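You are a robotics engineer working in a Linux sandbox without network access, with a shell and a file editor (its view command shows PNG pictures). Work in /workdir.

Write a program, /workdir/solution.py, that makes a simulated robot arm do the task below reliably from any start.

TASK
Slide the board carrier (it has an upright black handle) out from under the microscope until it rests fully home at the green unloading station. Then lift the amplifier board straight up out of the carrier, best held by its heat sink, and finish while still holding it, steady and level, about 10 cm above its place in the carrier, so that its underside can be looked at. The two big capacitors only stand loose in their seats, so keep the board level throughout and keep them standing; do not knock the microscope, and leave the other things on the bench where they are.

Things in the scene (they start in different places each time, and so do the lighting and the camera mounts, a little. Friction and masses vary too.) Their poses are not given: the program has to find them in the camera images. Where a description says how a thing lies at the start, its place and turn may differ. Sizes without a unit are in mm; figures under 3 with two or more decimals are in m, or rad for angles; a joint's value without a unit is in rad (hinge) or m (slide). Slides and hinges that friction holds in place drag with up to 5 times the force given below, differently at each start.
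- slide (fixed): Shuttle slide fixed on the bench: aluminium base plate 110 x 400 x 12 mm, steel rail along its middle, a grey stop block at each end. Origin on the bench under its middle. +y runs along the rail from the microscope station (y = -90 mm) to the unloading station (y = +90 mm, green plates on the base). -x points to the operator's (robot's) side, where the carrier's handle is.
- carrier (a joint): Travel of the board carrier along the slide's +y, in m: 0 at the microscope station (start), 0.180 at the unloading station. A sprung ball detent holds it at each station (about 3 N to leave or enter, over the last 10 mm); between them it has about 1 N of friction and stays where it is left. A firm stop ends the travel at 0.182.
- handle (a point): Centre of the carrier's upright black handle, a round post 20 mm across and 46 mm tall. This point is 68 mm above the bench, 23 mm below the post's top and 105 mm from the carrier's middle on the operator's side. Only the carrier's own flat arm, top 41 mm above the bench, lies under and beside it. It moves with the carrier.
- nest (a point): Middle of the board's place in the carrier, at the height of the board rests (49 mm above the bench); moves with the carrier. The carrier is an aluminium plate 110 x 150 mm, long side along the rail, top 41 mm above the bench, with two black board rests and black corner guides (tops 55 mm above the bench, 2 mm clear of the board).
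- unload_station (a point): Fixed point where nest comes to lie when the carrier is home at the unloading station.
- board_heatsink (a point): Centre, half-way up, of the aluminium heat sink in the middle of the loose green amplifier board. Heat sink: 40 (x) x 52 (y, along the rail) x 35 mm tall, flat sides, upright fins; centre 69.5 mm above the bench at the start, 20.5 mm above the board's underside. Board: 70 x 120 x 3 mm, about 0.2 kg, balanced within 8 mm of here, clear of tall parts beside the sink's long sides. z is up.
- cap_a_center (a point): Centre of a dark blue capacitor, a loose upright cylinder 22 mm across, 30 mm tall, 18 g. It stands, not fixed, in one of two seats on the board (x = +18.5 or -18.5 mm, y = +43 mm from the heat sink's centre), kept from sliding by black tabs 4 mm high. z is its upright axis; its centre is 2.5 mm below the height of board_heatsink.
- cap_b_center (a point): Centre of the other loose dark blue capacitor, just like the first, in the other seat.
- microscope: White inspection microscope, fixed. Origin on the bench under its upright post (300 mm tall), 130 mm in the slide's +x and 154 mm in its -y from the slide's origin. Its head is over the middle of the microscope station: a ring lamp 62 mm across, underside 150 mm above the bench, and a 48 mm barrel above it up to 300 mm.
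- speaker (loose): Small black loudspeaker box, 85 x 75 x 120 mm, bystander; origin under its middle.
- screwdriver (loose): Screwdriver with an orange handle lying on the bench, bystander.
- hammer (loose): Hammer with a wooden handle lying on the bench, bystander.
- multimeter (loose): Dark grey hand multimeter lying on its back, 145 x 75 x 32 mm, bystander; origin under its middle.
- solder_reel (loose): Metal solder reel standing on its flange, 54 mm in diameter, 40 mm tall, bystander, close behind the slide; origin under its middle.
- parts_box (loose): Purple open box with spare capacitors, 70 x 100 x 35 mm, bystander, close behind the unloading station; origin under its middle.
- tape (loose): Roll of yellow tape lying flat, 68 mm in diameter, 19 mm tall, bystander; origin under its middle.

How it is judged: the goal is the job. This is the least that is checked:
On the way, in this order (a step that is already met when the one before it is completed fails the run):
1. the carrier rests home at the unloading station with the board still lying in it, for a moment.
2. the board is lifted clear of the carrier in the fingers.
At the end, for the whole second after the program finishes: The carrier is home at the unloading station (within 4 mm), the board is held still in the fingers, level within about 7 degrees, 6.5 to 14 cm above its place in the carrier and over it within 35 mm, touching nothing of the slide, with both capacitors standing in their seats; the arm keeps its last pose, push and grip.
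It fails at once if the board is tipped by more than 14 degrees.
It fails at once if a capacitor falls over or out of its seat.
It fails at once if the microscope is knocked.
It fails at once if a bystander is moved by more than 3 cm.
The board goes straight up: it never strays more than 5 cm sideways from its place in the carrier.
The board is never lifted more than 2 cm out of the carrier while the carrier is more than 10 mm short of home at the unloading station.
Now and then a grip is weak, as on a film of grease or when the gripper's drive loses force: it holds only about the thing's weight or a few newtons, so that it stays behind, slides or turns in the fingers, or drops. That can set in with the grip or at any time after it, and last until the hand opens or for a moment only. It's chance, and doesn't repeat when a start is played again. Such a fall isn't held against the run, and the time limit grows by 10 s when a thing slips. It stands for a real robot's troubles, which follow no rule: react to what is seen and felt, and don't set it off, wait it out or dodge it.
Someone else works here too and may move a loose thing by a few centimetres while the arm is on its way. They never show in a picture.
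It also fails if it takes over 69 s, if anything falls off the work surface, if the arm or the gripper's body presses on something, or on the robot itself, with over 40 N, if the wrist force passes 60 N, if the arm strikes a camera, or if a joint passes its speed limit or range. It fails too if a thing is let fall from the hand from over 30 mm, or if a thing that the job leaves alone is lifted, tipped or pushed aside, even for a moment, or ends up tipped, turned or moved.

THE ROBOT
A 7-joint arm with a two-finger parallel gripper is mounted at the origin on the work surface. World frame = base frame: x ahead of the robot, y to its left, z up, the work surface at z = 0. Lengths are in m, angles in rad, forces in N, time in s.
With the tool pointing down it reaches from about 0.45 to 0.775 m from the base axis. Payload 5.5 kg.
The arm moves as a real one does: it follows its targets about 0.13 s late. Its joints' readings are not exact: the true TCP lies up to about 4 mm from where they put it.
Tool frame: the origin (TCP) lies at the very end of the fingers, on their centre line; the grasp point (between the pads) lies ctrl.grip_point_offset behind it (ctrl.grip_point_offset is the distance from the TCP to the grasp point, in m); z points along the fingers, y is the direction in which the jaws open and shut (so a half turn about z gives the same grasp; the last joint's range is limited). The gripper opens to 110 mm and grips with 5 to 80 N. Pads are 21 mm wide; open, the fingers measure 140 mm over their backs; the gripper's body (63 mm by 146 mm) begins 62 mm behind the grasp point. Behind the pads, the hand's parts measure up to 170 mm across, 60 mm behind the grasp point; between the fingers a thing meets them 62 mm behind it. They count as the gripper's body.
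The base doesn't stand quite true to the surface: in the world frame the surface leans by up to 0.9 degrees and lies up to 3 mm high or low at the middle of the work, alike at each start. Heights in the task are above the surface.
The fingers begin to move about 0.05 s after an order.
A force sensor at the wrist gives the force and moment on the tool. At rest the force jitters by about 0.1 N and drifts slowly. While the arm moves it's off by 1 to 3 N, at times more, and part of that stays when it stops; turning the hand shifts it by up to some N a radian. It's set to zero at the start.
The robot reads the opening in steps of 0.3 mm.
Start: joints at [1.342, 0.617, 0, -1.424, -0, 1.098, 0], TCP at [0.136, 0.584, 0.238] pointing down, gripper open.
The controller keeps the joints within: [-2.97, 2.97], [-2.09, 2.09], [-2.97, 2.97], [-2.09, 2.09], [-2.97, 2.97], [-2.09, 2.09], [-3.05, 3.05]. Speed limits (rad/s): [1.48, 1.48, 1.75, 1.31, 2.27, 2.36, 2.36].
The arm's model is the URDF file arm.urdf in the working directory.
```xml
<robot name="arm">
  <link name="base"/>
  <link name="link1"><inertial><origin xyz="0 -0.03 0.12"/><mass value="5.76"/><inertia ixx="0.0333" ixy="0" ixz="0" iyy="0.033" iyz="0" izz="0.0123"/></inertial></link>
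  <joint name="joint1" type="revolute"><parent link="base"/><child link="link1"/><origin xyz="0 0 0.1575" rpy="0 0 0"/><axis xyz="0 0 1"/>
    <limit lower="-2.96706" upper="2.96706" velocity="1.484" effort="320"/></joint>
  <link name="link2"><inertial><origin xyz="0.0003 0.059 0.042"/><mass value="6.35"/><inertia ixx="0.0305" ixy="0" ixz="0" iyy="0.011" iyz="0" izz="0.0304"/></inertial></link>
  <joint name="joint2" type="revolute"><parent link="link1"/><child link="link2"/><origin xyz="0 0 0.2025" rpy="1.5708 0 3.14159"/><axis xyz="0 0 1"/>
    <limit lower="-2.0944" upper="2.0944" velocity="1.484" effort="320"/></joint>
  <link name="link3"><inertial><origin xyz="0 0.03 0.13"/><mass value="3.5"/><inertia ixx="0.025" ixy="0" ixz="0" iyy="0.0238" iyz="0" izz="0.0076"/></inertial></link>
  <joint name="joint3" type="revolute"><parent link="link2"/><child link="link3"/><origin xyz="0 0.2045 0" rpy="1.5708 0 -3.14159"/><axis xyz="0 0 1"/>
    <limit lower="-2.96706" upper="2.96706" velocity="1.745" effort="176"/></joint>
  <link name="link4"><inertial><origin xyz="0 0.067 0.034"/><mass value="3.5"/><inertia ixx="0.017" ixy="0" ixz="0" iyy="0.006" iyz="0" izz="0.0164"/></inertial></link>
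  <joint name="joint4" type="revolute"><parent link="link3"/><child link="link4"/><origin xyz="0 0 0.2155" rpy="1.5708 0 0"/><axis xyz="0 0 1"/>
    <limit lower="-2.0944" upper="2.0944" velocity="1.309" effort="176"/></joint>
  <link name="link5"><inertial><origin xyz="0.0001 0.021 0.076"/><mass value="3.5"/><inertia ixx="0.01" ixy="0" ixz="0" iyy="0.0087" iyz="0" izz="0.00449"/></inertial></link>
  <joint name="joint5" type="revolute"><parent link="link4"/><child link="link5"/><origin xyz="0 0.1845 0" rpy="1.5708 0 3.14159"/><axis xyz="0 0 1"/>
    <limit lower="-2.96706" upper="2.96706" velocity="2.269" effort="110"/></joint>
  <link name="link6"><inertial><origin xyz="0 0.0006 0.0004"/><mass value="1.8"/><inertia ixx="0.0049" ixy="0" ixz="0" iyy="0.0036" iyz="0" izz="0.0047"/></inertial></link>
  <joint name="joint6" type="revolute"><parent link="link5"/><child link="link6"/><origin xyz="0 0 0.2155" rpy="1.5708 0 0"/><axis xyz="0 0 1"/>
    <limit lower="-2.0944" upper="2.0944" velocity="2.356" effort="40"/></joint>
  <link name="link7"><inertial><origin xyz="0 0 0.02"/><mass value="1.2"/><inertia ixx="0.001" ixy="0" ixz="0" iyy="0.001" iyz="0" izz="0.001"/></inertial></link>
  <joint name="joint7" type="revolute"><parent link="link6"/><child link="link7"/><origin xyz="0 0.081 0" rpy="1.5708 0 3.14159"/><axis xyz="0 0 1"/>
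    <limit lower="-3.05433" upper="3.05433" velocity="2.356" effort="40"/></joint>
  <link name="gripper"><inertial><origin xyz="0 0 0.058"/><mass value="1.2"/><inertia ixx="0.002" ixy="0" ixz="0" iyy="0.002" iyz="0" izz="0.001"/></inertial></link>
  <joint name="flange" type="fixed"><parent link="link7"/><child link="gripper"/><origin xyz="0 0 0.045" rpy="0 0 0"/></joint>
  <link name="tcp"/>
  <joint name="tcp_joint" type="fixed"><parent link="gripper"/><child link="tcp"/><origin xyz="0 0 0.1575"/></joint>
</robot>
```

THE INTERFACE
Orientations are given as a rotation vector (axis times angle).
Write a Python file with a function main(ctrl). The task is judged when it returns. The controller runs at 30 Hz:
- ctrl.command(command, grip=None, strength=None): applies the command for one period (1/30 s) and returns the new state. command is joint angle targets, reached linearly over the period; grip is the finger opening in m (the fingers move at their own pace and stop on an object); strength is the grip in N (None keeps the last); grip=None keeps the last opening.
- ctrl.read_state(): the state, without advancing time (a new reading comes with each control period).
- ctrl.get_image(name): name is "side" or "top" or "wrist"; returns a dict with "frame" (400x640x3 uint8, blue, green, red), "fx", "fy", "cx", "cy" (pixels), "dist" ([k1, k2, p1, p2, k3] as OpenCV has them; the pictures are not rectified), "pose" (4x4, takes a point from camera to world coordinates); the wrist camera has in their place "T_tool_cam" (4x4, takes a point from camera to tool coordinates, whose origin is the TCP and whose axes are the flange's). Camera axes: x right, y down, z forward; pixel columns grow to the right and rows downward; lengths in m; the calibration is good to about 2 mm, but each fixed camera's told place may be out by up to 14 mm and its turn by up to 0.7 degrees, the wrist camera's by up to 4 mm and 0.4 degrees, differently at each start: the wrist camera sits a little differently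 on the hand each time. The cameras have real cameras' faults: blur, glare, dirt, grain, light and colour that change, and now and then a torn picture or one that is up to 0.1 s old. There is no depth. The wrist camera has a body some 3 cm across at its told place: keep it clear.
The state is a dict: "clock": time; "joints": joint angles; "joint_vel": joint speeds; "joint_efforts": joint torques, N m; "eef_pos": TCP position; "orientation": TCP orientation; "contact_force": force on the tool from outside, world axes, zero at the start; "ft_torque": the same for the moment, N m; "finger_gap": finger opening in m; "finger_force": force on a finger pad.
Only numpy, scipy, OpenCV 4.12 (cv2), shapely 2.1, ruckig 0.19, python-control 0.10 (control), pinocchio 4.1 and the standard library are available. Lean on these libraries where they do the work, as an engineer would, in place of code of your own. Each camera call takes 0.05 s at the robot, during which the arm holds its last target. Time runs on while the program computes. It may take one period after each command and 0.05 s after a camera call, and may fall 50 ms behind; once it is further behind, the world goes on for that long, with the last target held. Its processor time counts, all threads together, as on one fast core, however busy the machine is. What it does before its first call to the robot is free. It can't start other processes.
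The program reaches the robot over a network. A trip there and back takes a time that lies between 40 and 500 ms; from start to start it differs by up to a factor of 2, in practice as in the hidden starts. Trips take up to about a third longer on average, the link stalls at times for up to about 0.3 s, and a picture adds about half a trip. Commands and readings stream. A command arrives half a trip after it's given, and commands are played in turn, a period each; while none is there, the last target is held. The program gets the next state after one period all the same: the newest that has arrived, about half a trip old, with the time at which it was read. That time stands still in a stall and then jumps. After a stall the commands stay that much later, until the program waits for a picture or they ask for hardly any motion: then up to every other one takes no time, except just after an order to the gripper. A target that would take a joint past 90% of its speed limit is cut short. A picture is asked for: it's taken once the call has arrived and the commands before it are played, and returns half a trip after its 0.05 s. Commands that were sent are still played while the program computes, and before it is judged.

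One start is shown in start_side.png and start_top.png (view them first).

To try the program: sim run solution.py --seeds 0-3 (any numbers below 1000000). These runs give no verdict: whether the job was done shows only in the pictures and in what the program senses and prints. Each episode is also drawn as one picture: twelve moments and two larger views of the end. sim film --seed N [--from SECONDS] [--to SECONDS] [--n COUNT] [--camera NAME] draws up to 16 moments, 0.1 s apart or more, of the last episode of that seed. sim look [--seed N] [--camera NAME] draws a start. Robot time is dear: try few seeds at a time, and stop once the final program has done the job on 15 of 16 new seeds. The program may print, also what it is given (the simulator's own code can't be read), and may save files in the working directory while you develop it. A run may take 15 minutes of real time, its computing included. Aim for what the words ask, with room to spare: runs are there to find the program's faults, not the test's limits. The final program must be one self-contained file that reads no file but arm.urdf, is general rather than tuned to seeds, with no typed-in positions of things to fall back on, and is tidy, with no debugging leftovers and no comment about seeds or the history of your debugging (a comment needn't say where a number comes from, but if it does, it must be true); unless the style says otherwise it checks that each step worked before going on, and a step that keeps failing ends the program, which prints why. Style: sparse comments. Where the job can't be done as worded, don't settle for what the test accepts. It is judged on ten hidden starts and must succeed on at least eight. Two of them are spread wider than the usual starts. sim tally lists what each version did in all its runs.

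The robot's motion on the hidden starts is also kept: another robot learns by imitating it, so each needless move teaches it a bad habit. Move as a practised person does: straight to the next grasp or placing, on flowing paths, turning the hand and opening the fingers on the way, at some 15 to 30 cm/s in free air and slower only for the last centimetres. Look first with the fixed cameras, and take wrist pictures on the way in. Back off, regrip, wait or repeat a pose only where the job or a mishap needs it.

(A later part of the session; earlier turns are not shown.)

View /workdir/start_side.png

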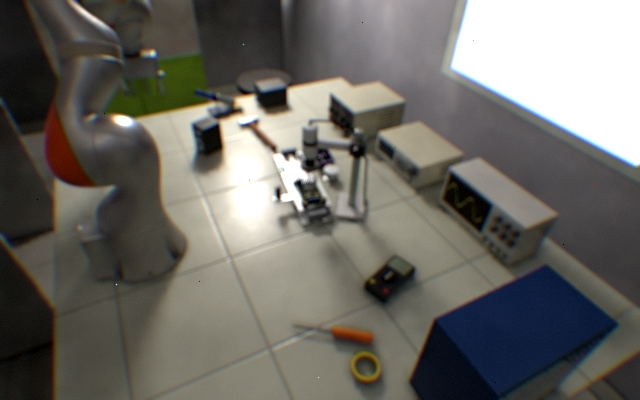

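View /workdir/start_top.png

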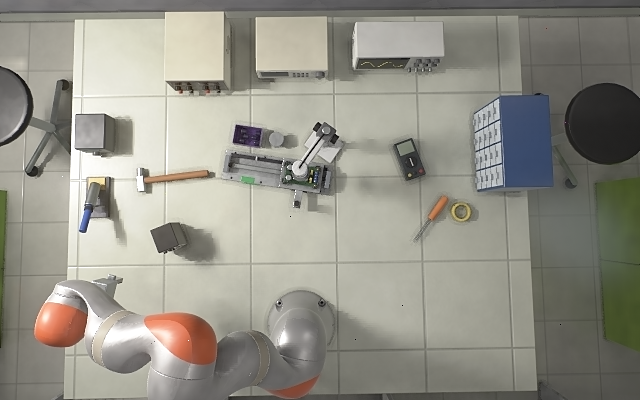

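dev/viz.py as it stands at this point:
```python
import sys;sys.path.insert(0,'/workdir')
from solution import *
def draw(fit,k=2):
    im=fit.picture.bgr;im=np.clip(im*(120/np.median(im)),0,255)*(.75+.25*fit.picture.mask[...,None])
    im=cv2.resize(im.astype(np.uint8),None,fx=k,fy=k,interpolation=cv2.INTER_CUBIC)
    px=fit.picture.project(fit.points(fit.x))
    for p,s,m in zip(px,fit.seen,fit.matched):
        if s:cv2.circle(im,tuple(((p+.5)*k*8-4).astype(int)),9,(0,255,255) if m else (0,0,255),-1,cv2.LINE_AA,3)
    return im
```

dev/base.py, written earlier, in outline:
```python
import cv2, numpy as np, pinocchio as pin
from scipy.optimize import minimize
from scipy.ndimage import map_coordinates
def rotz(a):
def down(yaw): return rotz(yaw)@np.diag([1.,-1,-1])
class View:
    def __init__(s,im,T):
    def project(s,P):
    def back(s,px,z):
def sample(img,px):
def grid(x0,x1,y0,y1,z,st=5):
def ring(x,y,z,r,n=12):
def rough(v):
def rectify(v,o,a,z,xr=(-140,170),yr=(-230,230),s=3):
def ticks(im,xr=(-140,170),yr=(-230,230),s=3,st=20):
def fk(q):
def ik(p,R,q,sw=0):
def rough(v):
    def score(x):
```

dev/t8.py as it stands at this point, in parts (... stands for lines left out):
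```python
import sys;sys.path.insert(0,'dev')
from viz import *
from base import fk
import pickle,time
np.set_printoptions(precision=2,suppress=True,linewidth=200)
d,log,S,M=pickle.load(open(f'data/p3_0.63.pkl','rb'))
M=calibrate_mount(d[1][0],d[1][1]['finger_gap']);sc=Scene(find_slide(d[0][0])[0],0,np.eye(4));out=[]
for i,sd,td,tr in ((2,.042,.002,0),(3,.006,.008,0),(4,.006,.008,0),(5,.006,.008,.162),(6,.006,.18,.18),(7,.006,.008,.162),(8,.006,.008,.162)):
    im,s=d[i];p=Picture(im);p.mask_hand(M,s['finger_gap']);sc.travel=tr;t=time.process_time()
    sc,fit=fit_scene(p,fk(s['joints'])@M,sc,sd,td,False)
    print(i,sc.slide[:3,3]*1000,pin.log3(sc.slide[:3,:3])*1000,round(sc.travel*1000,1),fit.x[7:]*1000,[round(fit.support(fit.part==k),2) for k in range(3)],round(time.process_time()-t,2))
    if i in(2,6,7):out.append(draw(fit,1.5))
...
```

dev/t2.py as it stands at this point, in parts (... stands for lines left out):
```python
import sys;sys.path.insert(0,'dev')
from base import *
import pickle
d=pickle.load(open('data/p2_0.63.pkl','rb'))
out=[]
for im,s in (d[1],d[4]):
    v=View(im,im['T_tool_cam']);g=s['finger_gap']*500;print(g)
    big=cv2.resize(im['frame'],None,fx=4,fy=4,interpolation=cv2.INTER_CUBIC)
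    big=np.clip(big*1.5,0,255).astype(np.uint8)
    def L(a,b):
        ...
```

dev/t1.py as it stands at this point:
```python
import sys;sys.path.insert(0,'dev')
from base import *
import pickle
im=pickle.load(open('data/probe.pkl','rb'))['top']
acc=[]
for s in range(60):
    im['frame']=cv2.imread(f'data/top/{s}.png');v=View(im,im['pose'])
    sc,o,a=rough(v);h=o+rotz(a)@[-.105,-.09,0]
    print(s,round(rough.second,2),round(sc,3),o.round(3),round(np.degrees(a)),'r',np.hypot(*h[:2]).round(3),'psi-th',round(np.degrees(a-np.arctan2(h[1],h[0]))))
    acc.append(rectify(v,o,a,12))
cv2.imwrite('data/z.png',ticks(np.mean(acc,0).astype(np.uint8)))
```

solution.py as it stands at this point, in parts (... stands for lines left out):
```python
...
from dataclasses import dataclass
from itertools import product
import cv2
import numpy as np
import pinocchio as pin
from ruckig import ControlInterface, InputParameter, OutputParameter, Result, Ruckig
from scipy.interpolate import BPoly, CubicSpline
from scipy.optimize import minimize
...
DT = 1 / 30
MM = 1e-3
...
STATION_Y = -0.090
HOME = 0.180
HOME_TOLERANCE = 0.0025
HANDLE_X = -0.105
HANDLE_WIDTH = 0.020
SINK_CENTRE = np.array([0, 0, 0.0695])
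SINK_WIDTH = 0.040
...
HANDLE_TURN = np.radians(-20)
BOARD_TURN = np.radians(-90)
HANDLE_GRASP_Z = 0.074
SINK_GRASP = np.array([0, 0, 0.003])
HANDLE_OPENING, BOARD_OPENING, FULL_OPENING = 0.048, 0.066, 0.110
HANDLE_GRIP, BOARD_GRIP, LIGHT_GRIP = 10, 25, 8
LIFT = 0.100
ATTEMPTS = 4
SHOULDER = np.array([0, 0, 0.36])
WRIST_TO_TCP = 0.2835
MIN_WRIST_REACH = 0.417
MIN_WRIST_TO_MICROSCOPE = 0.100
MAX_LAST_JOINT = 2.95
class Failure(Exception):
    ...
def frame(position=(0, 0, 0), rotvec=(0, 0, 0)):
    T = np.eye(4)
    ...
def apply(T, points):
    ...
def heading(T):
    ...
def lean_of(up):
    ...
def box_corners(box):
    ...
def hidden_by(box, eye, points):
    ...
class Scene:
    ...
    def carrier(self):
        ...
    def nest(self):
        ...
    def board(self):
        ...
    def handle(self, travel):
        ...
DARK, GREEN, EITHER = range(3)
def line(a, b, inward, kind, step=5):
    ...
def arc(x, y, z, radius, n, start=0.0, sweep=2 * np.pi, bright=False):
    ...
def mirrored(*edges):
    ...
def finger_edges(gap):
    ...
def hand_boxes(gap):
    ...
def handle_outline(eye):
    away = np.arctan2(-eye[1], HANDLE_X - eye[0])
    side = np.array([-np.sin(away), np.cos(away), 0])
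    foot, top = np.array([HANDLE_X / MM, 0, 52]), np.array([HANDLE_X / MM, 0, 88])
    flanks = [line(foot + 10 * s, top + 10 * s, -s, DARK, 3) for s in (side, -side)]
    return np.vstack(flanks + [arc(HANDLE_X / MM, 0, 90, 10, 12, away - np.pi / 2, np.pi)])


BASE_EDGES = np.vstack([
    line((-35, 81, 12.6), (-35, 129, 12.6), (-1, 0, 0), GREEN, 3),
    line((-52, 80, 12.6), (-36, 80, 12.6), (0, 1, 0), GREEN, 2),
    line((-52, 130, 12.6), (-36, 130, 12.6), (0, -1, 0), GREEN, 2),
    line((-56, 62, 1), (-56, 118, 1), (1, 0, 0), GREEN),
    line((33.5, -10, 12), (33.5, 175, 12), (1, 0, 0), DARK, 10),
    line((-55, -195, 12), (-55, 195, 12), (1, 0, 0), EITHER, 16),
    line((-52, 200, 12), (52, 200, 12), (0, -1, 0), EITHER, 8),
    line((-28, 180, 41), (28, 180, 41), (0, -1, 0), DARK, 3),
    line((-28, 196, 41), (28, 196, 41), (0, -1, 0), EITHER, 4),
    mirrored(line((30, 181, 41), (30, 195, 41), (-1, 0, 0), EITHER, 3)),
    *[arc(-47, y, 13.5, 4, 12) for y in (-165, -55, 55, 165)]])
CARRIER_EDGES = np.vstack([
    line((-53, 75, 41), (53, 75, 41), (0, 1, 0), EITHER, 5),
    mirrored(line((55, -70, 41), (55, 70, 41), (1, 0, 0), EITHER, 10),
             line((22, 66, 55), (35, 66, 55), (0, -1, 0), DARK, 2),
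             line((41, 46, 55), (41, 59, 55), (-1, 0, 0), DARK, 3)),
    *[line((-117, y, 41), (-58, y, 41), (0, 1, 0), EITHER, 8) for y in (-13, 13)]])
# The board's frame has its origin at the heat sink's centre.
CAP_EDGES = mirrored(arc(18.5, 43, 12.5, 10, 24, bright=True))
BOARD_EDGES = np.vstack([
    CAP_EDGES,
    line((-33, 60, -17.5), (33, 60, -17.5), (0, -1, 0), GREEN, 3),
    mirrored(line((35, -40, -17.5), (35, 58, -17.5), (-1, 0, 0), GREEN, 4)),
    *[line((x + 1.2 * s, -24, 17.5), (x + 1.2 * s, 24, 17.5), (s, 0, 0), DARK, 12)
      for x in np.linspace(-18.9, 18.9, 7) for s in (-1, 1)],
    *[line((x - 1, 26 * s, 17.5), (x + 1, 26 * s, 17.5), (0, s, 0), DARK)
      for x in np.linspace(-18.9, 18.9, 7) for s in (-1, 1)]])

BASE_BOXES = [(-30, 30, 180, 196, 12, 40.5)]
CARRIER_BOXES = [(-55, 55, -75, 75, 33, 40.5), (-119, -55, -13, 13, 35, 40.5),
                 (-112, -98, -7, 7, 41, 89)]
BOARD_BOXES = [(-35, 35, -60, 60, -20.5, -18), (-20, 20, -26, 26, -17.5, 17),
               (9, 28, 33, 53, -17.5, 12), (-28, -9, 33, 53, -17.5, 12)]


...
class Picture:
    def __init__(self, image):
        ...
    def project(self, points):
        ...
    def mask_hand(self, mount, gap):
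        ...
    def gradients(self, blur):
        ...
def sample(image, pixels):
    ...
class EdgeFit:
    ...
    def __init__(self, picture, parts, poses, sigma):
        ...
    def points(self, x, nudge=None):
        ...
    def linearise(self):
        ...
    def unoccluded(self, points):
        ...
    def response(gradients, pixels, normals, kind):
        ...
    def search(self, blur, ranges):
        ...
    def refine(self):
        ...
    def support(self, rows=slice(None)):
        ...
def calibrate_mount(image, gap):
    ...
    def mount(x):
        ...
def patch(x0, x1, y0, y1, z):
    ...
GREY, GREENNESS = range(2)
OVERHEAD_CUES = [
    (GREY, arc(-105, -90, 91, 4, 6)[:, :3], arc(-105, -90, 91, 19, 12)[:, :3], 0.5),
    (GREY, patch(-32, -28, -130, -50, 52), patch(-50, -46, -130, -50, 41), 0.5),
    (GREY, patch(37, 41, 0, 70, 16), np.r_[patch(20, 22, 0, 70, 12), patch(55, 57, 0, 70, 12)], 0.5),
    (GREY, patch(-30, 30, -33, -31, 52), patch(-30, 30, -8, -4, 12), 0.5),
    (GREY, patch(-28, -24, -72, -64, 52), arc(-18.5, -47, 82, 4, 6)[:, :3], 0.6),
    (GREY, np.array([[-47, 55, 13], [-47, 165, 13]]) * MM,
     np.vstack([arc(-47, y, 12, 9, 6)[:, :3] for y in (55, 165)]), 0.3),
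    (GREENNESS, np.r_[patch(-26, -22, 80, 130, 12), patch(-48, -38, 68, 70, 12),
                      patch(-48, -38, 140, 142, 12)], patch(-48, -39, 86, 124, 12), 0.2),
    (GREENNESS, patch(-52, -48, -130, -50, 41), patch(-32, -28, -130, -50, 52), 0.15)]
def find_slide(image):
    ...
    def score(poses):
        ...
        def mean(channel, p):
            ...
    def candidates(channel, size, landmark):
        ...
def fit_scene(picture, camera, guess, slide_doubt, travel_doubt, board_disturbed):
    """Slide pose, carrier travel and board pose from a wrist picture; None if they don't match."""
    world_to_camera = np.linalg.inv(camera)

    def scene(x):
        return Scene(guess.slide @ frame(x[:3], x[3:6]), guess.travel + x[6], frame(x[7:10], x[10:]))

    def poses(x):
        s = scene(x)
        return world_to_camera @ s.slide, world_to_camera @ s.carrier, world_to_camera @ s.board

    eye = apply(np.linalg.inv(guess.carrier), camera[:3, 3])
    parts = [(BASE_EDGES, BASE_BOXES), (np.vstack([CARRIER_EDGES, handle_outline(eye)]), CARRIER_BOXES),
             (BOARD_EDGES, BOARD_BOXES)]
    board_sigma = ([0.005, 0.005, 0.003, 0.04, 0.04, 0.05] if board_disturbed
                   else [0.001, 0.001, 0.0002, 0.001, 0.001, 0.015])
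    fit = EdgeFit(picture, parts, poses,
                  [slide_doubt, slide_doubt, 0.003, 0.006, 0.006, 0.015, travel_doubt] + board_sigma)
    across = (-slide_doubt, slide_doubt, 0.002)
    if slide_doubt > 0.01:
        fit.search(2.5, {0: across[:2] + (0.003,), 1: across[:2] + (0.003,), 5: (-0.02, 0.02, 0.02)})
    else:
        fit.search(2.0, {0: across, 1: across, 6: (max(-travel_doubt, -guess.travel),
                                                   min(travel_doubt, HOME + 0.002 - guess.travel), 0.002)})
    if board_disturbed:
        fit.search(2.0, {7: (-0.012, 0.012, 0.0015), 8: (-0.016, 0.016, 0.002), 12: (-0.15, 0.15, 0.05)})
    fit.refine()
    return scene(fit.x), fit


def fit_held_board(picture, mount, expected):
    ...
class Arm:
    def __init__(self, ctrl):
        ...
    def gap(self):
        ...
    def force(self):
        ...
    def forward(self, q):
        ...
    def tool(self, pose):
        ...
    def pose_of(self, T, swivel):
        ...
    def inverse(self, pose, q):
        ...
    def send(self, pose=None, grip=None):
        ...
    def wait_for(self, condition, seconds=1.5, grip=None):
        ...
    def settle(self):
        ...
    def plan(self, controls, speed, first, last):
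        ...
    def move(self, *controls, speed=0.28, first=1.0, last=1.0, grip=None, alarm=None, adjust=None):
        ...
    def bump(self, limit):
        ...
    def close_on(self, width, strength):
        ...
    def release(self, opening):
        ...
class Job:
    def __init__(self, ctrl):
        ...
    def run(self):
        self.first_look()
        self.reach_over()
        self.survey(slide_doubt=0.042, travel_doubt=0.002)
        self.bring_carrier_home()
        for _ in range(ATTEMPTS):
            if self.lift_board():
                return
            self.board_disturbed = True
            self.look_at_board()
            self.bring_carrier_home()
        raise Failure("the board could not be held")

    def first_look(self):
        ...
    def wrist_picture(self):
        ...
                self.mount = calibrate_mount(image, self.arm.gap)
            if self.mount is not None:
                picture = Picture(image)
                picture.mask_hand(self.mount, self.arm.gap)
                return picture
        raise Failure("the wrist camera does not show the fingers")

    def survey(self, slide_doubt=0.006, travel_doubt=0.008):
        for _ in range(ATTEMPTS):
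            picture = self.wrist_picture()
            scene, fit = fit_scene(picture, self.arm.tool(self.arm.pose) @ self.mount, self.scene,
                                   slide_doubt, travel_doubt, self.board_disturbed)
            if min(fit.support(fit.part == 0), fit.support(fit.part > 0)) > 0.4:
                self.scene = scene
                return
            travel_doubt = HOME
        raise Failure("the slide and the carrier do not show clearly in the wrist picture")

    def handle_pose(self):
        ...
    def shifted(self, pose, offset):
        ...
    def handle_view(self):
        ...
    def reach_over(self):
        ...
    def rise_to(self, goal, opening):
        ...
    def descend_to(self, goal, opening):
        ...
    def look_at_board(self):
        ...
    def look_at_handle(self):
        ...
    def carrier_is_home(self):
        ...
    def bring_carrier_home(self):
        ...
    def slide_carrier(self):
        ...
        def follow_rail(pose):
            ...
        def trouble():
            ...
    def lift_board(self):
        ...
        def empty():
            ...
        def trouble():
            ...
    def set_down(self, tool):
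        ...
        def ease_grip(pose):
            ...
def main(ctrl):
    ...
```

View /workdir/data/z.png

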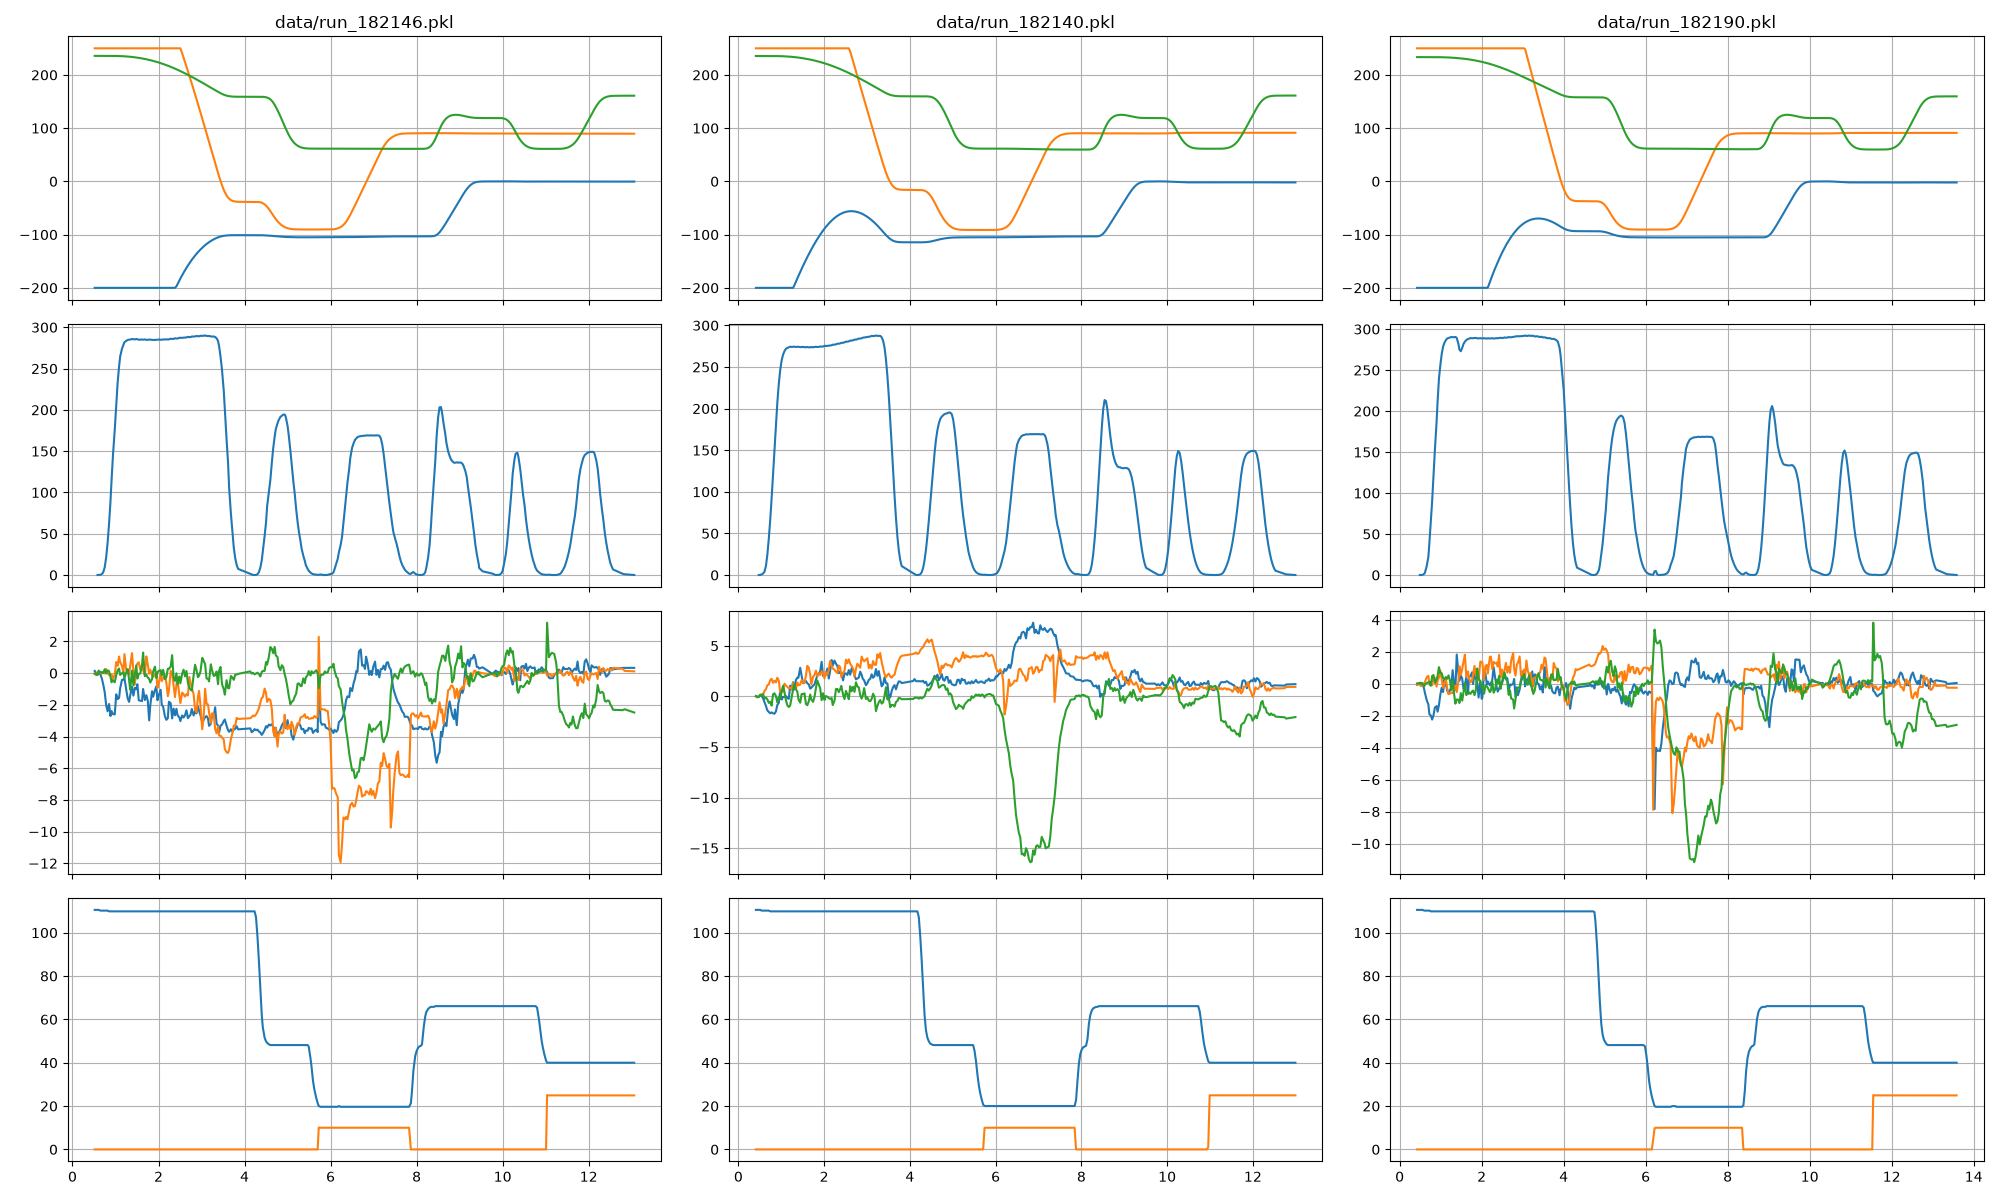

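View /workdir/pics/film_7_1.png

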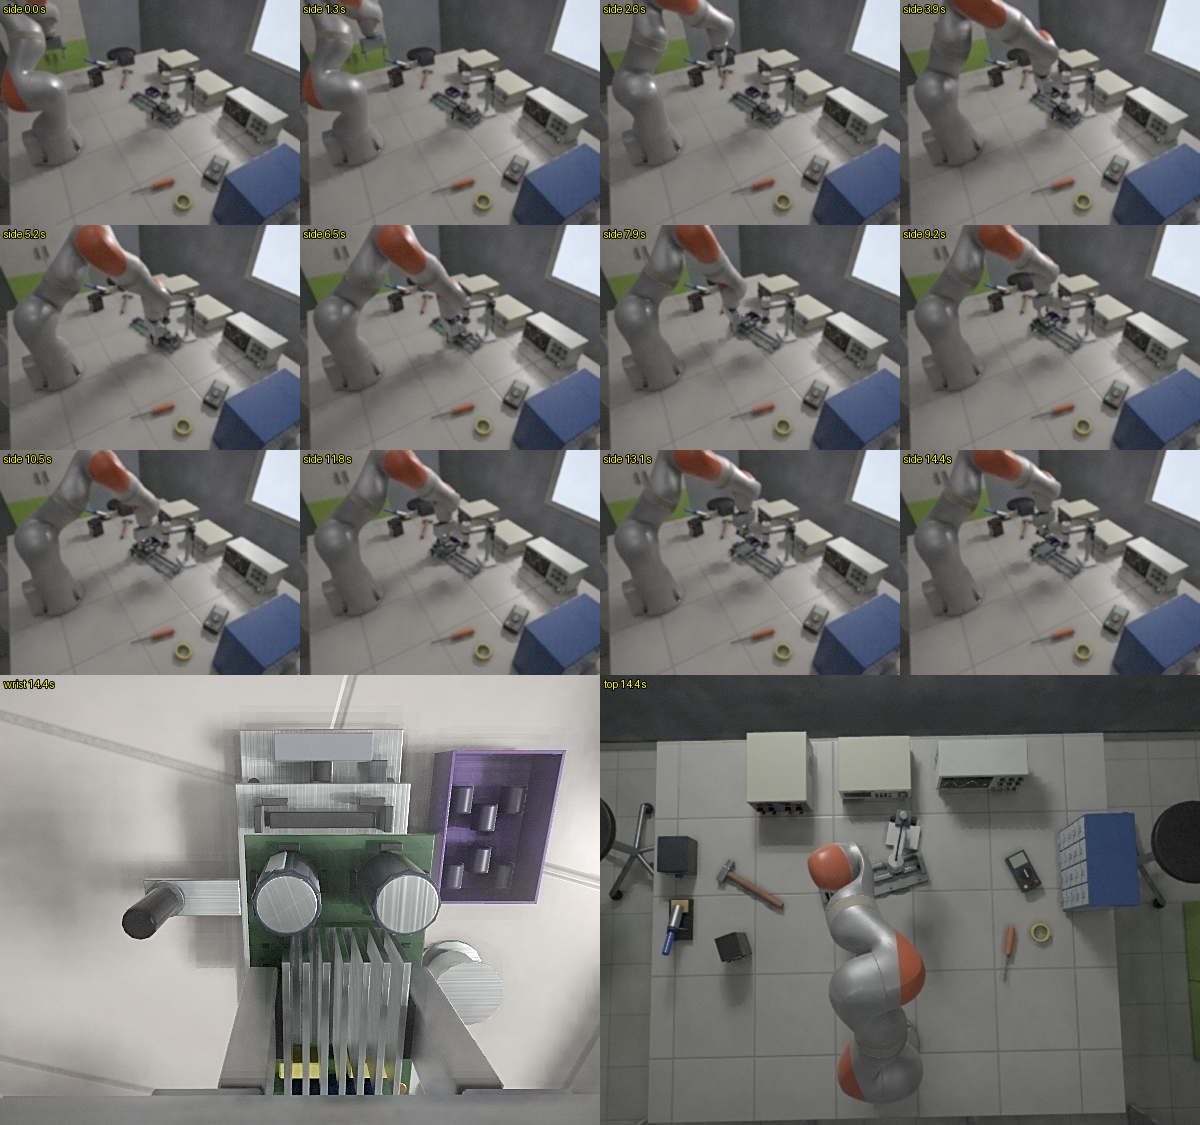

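```bash
cd /workdir; cat > dev/ba.py <<'E'
import sys;sys.path.insert(0,'dev')
from viz import *
import solution as so, pickle,glob
from base import fk
np.set_printoptions(precision=2,suppress=True,linewidth=200)
G0=dict(gx=-35,gy0=80,gy1=130,gz=12.6,sx=-56,stripx=33.5,stripz=12,stripfx=45,bx=-55,by=200,s0=180,s1=196,sw=30,sz=41,scx=-47,sc1=55,sc2=165,scz=13.5,scr=3.7,
 cy=75,cx=55,gdy=66,gdx=41,ay=13,hr=9.3,hz=90,capr=10,capy=43,capx=18.5,capz=12.5,by2=60,bx2=35,fw=1.2,fp=18.9,fl=26,f=0.)
SG=dict(gz=.3,scz=.7,stripz=2,sz=2,cy=.5,cx=.5,by2=.4,bx2=.4,capy=.3,capx=.3,capz=.3,fl=.5,fp=.2,f=.005,bx=1,by=1)
def L(a,b,i,k,n):return line(a,b,i,k,np.linalg.norm(np.subtract(a,b))/n)
def model(g,eye):
    globals().update({'_'+k:v for k,v in g.items()})
    base=dict(g1=L((_gx,81,_gz),(_gx,129,_gz),(-1,0,0),GREEN,16),g2=L((-52,_gy0,_gz),(-36,_gy0,_gz),(0,1,0),GREEN,8),g3=L((-52,_gy1,_gz),(-36,_gy1,_gz),(0,-1,0),GREEN,8),
     side=L((_sx,62,1),(_sx,118,1),(1,0,0),GREEN,11),strip=L((_stripx,-10,_stripz),(_stripx,175,_stripz),(1,0,0),DARK,18),bx=L((_bx,-195,12),(_bx,195,12),(1,0,0),EITHER,24),by=L((-52,_by,12),(52,_by,12),(0,-1,0),EITHER,13),
     s0=L((-28,_s0,_sz),(28,_s0,_sz),(0,-1,0),DARK,19),s1=L((-28,_s1,_sz),(28,_s1,_sz),(0,-1,0),EITHER,14),sw=mirrored(L((_sw,181,_sz),(_sw,194,_sz),(-1,0,0),EITHER,5)),
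     sc=np.vstack([arc(_scx,y,_scz,_scr,12) for y in (-_sc2,-_sc1,_sc1,_sc2)]))
    away=np.arctan2(-eye[1],HANDLE_X-eye[0]);side=np.array([-np.sin(away),np.cos(away),0]);foot,top=np.array([-105,0,52]),np.array([-105,0,88])
    car=dict(cy=L((-53,_cy,41),(53,_cy,41),(0,1,0),EITHER,21),cx=mirrored(L((_cx,-70,41),(_cx,70,41),(1,0,0),EITHER,14)),gdy=mirrored(L((22,_gdy,55),(35,_gdy,55),(0,-1,0),DARK,6)),gdx=mirrored(L((_gdx,46,55),(_gdx,59,55),(-1,0,0),DARK,4)),
     ay=np.vstack([L((-117,y,41),(-58,y,41),(0,1,0),EITHER,7) for y in(-_ay,_ay)]),hf=np.vstack([L(foot+_hr*s,top+_hr*s,-s,DARK,12) for s in(side,-side)]),ht=arc(-105,0,_hz,_hr,12,away-np.pi/2,np.pi))
    X=np.linspace(-_fp,_fp,7)
    brd=dict(cap=mirrored(arc(_capx,_capy,_capz,_capr,24,bright=True)),by2=L((-33,_by2,-17.5),(33,_by2,-17.5),(0,-1,0),GREEN,22),bx2=mirrored(L((_bx2,-40,-17.5),(_bx2,58,-17.5),(-1,0,0),GREEN,24)),
     fin=np.vstack([L((x+_fw*s,-24,17.5),(x+_fw*s,24,17.5),(s,0,0),DARK,4) for x in X for s in(-1,1)]),fe=np.vstack([L((x-1,_fl*s,17.5),(x+1,_fl*s,17.5),(0,s,0),DARK,1) for x in X for s in(-1,1)]))
    names=np.concatenate([[k]*len(v) for d in(base,car,brd) for k,v in d.items()])
    return [np.vstack(list(d.values())) for d in(base,car,brd)],names
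views=[]
for k,fn in enumerate(sorted(glob.glob('data/run_*.pkl'))):
    ims,log,fits=pickle.load(open(fn,'rb'));M=calibrate_mount(ims[1][1],ims[1][2]['finger_gap']);F=[f for f in fits if f[0]=='scene'][:2]
    for f,tr in zip(F,(0,.1802)):
        if abs(f[5][1]-tr)<.005:views.append((k,ims[f[1]][1],ims[f[1]][2]['finger_gap'],M,f[2],F[0][5][0],tr))
d,log,S,M=pickle.load(open(f'data/p3_0.63.pkl','rb'));M=calibrate_mount(d[1][0],d[1][1]['finger_gap']);k+=1
S=frame((.6475,.077,.003),(0,0,-.252))
for i,tr in((2,0),(3,0),(6,.1615),(7,.1615)):views.append((k,d[i][0],d[i][1]['finger_gap'],M,fk(d[i][1]['joints'])@M,S,tr))
d=pickle.load(open(f'data/p2_0.63.pkl','rb'))
for i in(2,3,4,5):views.append((k,d[i][0],d[i][1]['finger_gap'],M,fk(d[i][1]['joints'])@M,S,0))
NR=k+1;g=dict(G0);keys=list(g);ng=len(g);sg=np.array([SG.get(k,2) for k in keys])
XS={}
for it in range(4):
    n=ng+6*NR+13*len(views);H=np.zeros((n,n));b=np.zeros(n);stat={}
    for j,(k,im,gap,M,cam,S,tr) in enumerate(views):
        im=dict(im);im['fx']*=1+g['f'];im['fy']*=1+g['f'];p=Picture(im);p.mask_hand(M,gap);W=np.linalg.inv(cam)
        eye=apply(np.linalg.inv(Scene(S,tr,np.eye(4)).carrier),cam[:3,3])
        def poses(x):
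            s=Scene(S@frame(x[:3],x[3:6]),tr+x[6],frame(x[7:10],x[10:]));return W@s.slide,W@s.carrier,W@s.board
        def parts(g):return list(zip(model(g,eye)[0],(BASE_BOXES,CARRIER_BOXES,BOARD_BOXES)))
        fit=EdgeFit(p,parts(g),poses,[.004,.004,.003,.006,.006,.015,.001,.001,.001,.0002,.001,.001,.015])
        if j in XS:fit.x=XS[j].copy()
        else:fit.search(2,{0:(-.004,.004,.001),1:(-.004,.004,.001)})
        fit.refine();pts,px,nr,mo=fit.linearise();w=(fit.seen&(np.abs(fit.error)<2.5)&(fit.error!=0))/(1+(fit.error/.8)**2)**2*.5
        r=fit.response(p.gradients(1.),(px+fit.error[:,None]*nr)[None],nr,fit.kind)[0];w*=np.clip((r-.02)/.1,0,1)
        A=np.zeros((len(px),n));c=ng+6*NR+13*j;A[:,c:c+13]=(((p.project(pts+1e-5*mo)-px)/1e-5)*nr).sum(2).T
        for i,key in enumerate(keys):
            if key=='f':A[:,i]=((px-p.K[:2,2])*nr).sum(1);continue
            fit.parts=parts({**g,key:g[key]+.01});A[:,i]=((p.project(fit.points(fit.x))-px)*nr).sum(1)/.01
        e=fit.error+A[:,c:c+13]@fit.x;H+=A.T@(A*w[:,None]);b+=A.T@(w*e)
        for i,s in enumerate([.0008,.0008,.0008,.003,.003,.003]):
            a=np.zeros(n);a[c+i]=1/s;a[ng+6*k+i]=-1/s;H+=np.outer(a,a)
        H[range(c+6,c+13),range(c+6,c+13)]+=1/np.array([.0002 if tr==0 else .0005,.0007,.0007,.0001,.001,.001,.015])**2
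        names=model(g,eye)[1]
        for nm in dict.fromkeys(names):
            m=(names==nm)&fit.seen;stat.setdefault((nm,bool(tr)),[]).append((m.sum(),fit.matched[m].sum(),(w*fit.error)[m].sum(),w[m].sum(),(w*fit.error**2)[m].sum()))
    H[range(ng),range(ng)]+=1/sg**2;b[:ng]+=np.array([G0[k]-g[k] for k in keys])/sg**2
    i=np.arange(ng,ng+6*NR);H[i,i]+=np.tile(1/np.array([.01,.01,.005,.008,.008,.02])**2,NR)
    z=np.linalg.solve(H,b)
    for i,k in enumerate(keys):g[k]+=z[i]
    XS={j:z[ng+6*NR+13*j:][:13] for j in range(len(views))}
sd=np.sqrt(np.diag(np.linalg.inv(H)))
print(', '.join(f'{k}={v:.3f}±{s:.2f}' for (k,v),s in zip(g.items(),sd)))
for j,x in XS.items():print(views[j][0],views[j][6],x*1000,(views[j][5]@frame(x[:3]))[2,3].round(4))
for k,v in sorted(stat.items()):
    v=np.sum(v,0)
    if v[0]:print(k,int(v[0]),'match %.2f bias %.2f rms %.2f'%(v[1]/v[0],v[2]/(v[3]+1e-9),(v[4]/(v[3]+1e-9))**.5))
E
OMP_NUM_THREADS=1 python3 dev/ba.py
```

```text
gx=-34.419±0.24, gy0=80.179±0.23, gy1=129.297±0.28, gz=12.881±0.25, sx=-56.340±0.28, stripx=33.419±0.41, stripz=10.001±0.68, stripfx=45.000±2.00, bx=-54.776±0.24, by=199.026±0.37, s0=179.041±0.25, s1=194.604±0.28, sw=29.555±0.25, sz=41.599±0.46, scx=-45.901±0.20, sc1=54.581±0.21, sc2=164.439±0.28, scz=13.881±0.31, scr=3.784±0.09, cy=75.332±0.14, cx=54.796±0.15, gdy=66.363±0.16, gdx=41.766±0.23, ay=13.357±0.15, hr=9.145±0.07, hz=90.309±0.37, capr=9.641±0.05, capy=42.999±0.14, capx=18.458±0.08, capz=12.726±0.22, by2=59.998±0.16, bx2=34.964±0.11, fw=1.258±0.05, fp=18.903±0.08, fl=26.364±0.13, f=0.002±0.00
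0 0 [-2.03 -1.05  2.44 -7.09 -1.35 -3.29 -0.15  0.13  0.07  0.    0.02  0.01 -6.15] 0.004
0 0.1802 [ -2.66  -0.36   2.23  -7.19  -3.67 -10.12   0.6    0.03   0.32   0.01   0.03   0.07   7.23] 0.0038
1 0 [-0.78 -0.88  2.05 -4.11 -6.4  -9.23  0.03  0.16  0.03  0.01  0.02  0.04  0.19] 0.0045
1 0.1802 [-0.57 -0.08  1.96 -2.26 -6.71 -9.23 -0.37 -0.21 -0.24 -0.    0.03 -0.01  0.75] 0.0044
2 0 [-1.57 -0.75  1.69 -2.64 -7.19 -1.53 -0.01  0.36 -0.05  0.01  0.02  0.02 -2.  ] 0.0052
2 0.1802 [-1.5  -0.3   0.63 -4.17 -7.37 -0.48  0.77 -0.01 -0.15  0.   -0.01 -0.04  1.39] 0.0042
3 0 [-0.42  0.32  0.97  0.06 -7.35 -0.4   0.02 -0.22  0.08 -0.   -0.02  0.01 -2.47] 0.004
3 0 [-0.65  0.02  0.81  0.6  -8.04 -0.26 -0.03 -0.21 -0.   -0.   -0.01 -0.    1.66] 0.0038
3 0.1615 [-0.56  0.96  1.   -0.31 -8.45 -0.37  0.38 -0.12 -0.84  0.   -0.01 -0.04  0.92] 0.004
3 0.1615 [-0.4   0.82  0.81 -0.21 -7.91  0.56  0.65 -0.15 -0.97  0.01  0.02 -0.06  1.85] 0.0038
3 0 [-0.25  0.5   1.3  -0.1  -6.78  1.74  0.01 -0.12  0.15 -0.   -0.01 -0.    0.97] 0.0043
3 0 [-0.28  0.9   1.06 -0.02 -7.35  0.09  0.    0.    0.    0.    0.    0.    0.  ] 0.0041
3 0 [-0.34  0.85  0.43 -0.67 -7.25  1.71  0.09 -0.   -0.16  0.    0.01  0.01  1.38] 0.0034
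3 0 [-0.34  1.05  1.16 -0.94 -7.33  1.84  0.    0.    0.    0.    0.    0.    0.  ] 0.0042
(np.str_('ay'), False) 71 match 0.63 bias -0.13 rms 0.48
(np.str_('ay'), True) 57 match 0.82 bias -0.22 rms 0.43
(np.str_('bx'), False) 147 match 0.48 bias 0.07 rms 0.59
(np.str_('bx'), True) 14 match 0.86 bias -0.03 rms 0.52
(np.str_('bx2'), False) 133 match 0.70 bias 0.13 rms 0.41
(np.str_('bx2'), True) 222 match 0.82 bias -0.07 rms 0.47
(np.str_('by'), False) 35 match 0.40 bias -0.23 rms 0.51
(np.str_('by'), True) 48 match 0.25 bias -0.20 rms 0.88
(np.str_('by2'), False) 121 match 0.67 bias -0.08 rms 0.42
(np.str_('by2'), True) 110 match 0.89 bias -0.03 rms 0.43
(np.str_('cap'), False) 130 match 0.89 bias 0.02 rms 0.34
(np.str_('cap'), True) 240 match 0.97 bias 0.04 rms 0.32
(np.str_('cx'), False) 74 match 0.20 bias -0.18 rms 0.84
(np.str_('cx'), True) 121 match 0.70 bias 0.02 rms 0.42
(np.str_('cy'), False) 128 match 0.90 bias 0.07 rms 0.39
(np.str_('cy'), True) 105 match 0.92 bias -0.09 rms 0.32
(np.str_('fe'), False) 18 match 0.83 bias 0.05 rms 0.31
(np.str_('fe'), True) 70 match 0.99 bias -0.19 rms 0.42
(np.str_('fin'), False) 67 match 0.94 bias -0.22 rms 0.38
(np.str_('fin'), True) 280 match 0.93 bias 0.02 rms 0.29
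(np.str_('g1'), False) 122 match 1.00 bias -0.00 rms 0.22
(np.str_('g2'), False) 72 match 1.00 bias -0.04 rms 0.18
(np.str_('g3'), False) 58 match 1.00 bias -0.02 rms 0.25
(np.str_('gdx'), False) 24 match 0.42 bias 0.14 rms 0.46
(np.str_('gdx'), True) 40 match 0.75 bias 0.32 rms 0.57
(np.str_('gdy'), False) 60 match 0.62 bias 0.12 rms 0.35
(np.str_('gdy'), True) 60 match 0.80 bias -0.13 rms 0.27
(np.str_('hf'), False) 103 match 0.73 bias -0.19 rms 0.48
(np.str_('hf'), True) 111 match 0.91 bias 0.07 rms 0.33
(np.str_('ht'), False) 54 match 0.85 bias -0.17 rms 0.30
(np.str_('ht'), True) 59 match 1.00 bias -0.06 rms 0.26
(np.str_('s0'), False) 92 match 0.96 bias 0.08 rms 0.32
(np.str_('s0'), True) 95 match 0.40 bias -0.12 rms 0.53
(np.str_('s1'), False) 42 match 0.69 bias -0.01 rms 0.38
(np.str_('s1'), True) 70 match 0.66 bias -0.14 rms 0.49
(np.str_('sc'), False) 253 match 0.84 bias -0.05 rms 0.35
(np.str_('sc'), True) 50 match 0.90 bias 0.02 rms 0.30
(np.str_('side'), False) 98 match 0.71 bias 0.06 rms 0.34
(np.str_('strip'), False) 107 match 0.79 bias -0.02 rms 0.33
(np.str_('strip'), True) 9 match 0.44 bias -0.47 rms 0.69
(np.str_('sw'), False) 38 match 0.68 bias -0.07 rms 0.34
(np.str_('sw'), True) 50 match 0.34 bias 0.15 rms 0.62
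```

```bash
cd /workdir; python3 - <<'E'
s=open('solution.py').read()
def rep(a,b):
    global s
    assert a in s,a
    s=s.replace(a,b)
a=s.index('BASE_EDGES =');b=s.index('BASE_BOXES =')
s=s[:a]+'''BASE_EDGES = np.vstack([
    line((-34.4, 81, 12.9), (-34.4, 129, 12.9), (-1, 0, 0), GREEN, 3),
    line((-52, 80.2, 12.9), (-36, 80.2, 12.9), (0, 1, 0), GREEN, 2),
    line((-52, 129.3, 12.9), (-36, 129.3, 12.9), (0, -1, 0), GREEN, 2),
    line((-56.3, 62, 1), (-56.3, 118, 1), (1, 0, 0), GREEN),
    line((33.4, -10, 10), (33.4, 150, 10), (1, 0, 0), DARK, 10),
    line((-54.8, -195, 12), (-54.8, 195, 12), (1, 0, 0), EITHER, 16),
    line((-28, 179, 41.6), (28, 179, 41.6), (0, -1, 0), DARK, 3),
    line((-28, 194.6, 41.6), (28, 194.6, 41.6), (0, -1, 0), EITHER, 4),
    mirrored(line((29.6, 181, 41.6), (29.6, 194, 41.6), (-1, 0, 0), EITHER, 4)),
    *[arc(-45.9, y, 13.9, 3.8, 12) for y in (-164.5, -54.6, 54.6, 164.5)]])
CARRIER_EDGES = np.vstack([
    line((-53, 75.3, 41), (53, 75.3, 41), (0, 1, 0), EITHER, 5),
    mirrored(line((54.8, -70, 41), (54.8, 70, 41), (1, 0, 0), EITHER, 14),
             line((22, 66.4, 55), (35, 66.4, 55), (0, -1, 0), DARK, 2),
             line((41.8, 46, 55), (41.8, 59, 55), (-1, 0, 0), DARK, 3)),
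    *[line((-117, y, 41), (-58, y, 41), (0, 1, 0), EITHER, 8) for y in (-13.4, 13.4)]])
# The board's frame has its origin at the heat sink's centre.
CAP_EDGES = mirrored(arc(18.5, 43, 12.7, 9.65, 24, bright=True))
FINS = np.linspace(-18.9, 18.9, 7)
BOARD_EDGES = np.vstack([
    CAP_EDGES,
    line((-33, 60, -17.5), (33, 60, -17.5), (0, -1, 0), GREEN, 3),
    mirrored(line((35, -40, -17.5), (35, 58, -17.5), (-1, 0, 0), GREEN, 4)),
    *[line((x + 1.25 * s, -24, 17.5), (x + 1.25 * s, 24, 17.5), (s, 0, 0), DARK, 12)
      for x in FINS for s in (-1, 1)],
    *[line((x - 1, 26.3 * s, 17.5), (x + 1, 26.3 * s, 17.5), (0, s, 0), DARK)
      for x in FINS for s in (-1, 1)]])

'''+s[b:]
rep("[(-30, 30, 180, 196, 12, 40.5)]","[(-29, 29, 180, 194, 12, 41)]")
rep('''line(foot + 10 * s, top + 10 * s,''','''line(foot + 9.15 * s, top + 9.15 * s,''');rep("0, 90, 10, 12, away","0, 90.3, 9.15, 12, away")
a=s.index('    fit = EdgeFit(picture, parts, poses,');b=s.index('    if board_disturbed:\n        fit.search')
s=s[:a]+'''    slide_sigma = [slide_doubt / 3] * 2 + [0.004, 0.008, 0.008, 0.015]
    fit = EdgeFit(picture, parts, poses, slide_sigma + [travel_doubt / 2] + board_sigma)
    if slide_doubt > 0.01:
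        across = (-slide_doubt, slide_doubt, 0.003)
        fit.search(2.5, {0: across, 1: across, 5: (-0.02, 0.02, 0.02)})
        fit.search(1.5, {0: (-0.003, 0.003, 0.001), 1: (-0.003, 0.003, 0.001),
                         2: (-0.006, 0.006, 0.003), 5: (-0.016, 0.016, 0.008)})
    else:
        across = (-slide_doubt, slide_doubt, 0.0015)
        along = max(-travel_doubt, -guess.travel), min(travel_doubt, HOME + 0.002 - guess.travel), 0.002
        fit.search(1.5, {0: across, 1: across, 6: along})
'''+s[b:]
rep("slide_doubt=0.006","slide_doubt=0.0045");rep("slide_doubt=0.042","slide_doubt=0.045")
open('solution.py','w').write(s)
E
cat > dev/stress.py <<'E'
import sys;sys.path.insert(0,'dev')
from viz import *
import pickle,glob
np.set_printoptions(precision=1,suppress=True,linewidth=200)
rng=np.random.default_rng(0)
def degrade(im):
    f=im['frame'].astype(np.float32);yy,xx=np.mgrid[:400,:640]
    f=cv2.GaussianBlur(f,(0,0),rng.uniform(.3,1.3))*rng.uniform(.5,1.7)*rng.uniform(.85,1.15,3)
    f*=(1+rng.uniform(0,.15)*np.sin(yy/10+rng.uniform(0,6)))[...,None]
    f+=(rng.uniform(0,110)*np.exp(-((xx-rng.uniform(200,550))**2+(yy-rng.uniform(100,330))**2)/2/rng.uniform(30,90)**2))[...,None]
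    f+=rng.normal(0,rng.uniform(0,5),f.shape)
    return {**im,'frame':np.clip(f,0,255).astype(np.uint8)}
out=[]
for fn in sorted(glob.glob('data/run_*.pkl'))[int(sys.argv[1]) if len(sys.argv)>1 else 0:]:
    ims,log,fits=pickle.load(open(fn,'rb'));M=calibrate_mount(ims[1][1],ims[1][2]['finger_gap']);F=[f for f in fits if f[0]=='scene'][:2];S=F[0][5][0]
    for k,f in enumerate(F):
        def run(im,g):
            p=Picture(im);p.mask_hand(M,ims[f[1]][2]['finger_gap']);return fit_scene(p,f[2],g,*((.045,.002) if k==0 else (.0045,.008)),False)
        ref,fit=run(ims[f[1]][1],Scene(f[3][0] if k==0 else S,f[3][1],np.eye(4)));S=ref.slide;out.append(draw(fit,1));E=[];Q=[]
        s0=[round(float(fit.support(fit.part==j)),2) for j in range(3)]
        for t in range(12):
            if k==0:
                G=frame(np.r_[S[:2,3]+rng.uniform(-.035,.035,2),0],(0,0,heading(S)+rng.uniform(-.03,.03)));g=Scene(G,0,np.eye(4))
            else:g=Scene(S@frame(rng.uniform(-.002,.002,3),rng.uniform(-.005,.005,3)),min(.18,ref.travel+rng.uniform(-.005,.005)),np.eye(4))
            sc,fit=run(degrade(ims[f[1]][1]),g)
            E.append(np.r_[sc.handle(sc.travel)-ref.handle(ref.travel) if k==0 else (np.linalg.inv(ref.board)@sc.board)[:3,3],sc.travel-ref.travel]*1000);Q.append([fit.support(fit.part==0),fit.support(fit.part>0)])
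        print(fn[-10:],k,'travel %.1f'%(ref.travel*1000),s0,'maxerr',np.abs(E).max(0),'minq',np.min(Q,0)*100)
out+= [out[0]*0]*(-len(out)%3)
cv2.imwrite('data/z.png',np.vstack([np.hstack(out[i:i+3]) for i in range(0,min(len(out),12),3)]))
E
OMP_NUM_THREADS=1 python3 dev/stress.py
```

View /workdir/data/z.png

```text
182140.pkl 0 travel -0.9 [0.79, 0.51, 0.47] maxerr [2.6 1.  1.4 0.9] minq [55.6 42.4]
182140.pkl 1 travel 182.4 [0.55, 0.69, 0.87] maxerr [0.1 0.2 0.4 2.1] minq [35.6 72.1]
182146.pkl 0 travel 0.3 [0.88, 0.85, 0.85] maxerr [1.  0.9 1.6 0.3] minq [70.6 64.2]
182146.pkl 1 travel 179.7 [0.64, 0.95, 0.96] maxerr [0.4 0.3 0.7 1.8] minq [36.7 54.9]
182190.pkl 0 travel 0.1 [0.83, 0.66, 0.76] maxerr [0.5 0.4 0.7 0.2] minq [66.  64.1]
182190.pkl 1 travel 181.7 [0.69, 0.85, 0.87] maxerr [0.1 0.1 0.2 0.5] minq [53.1 75.3]
```

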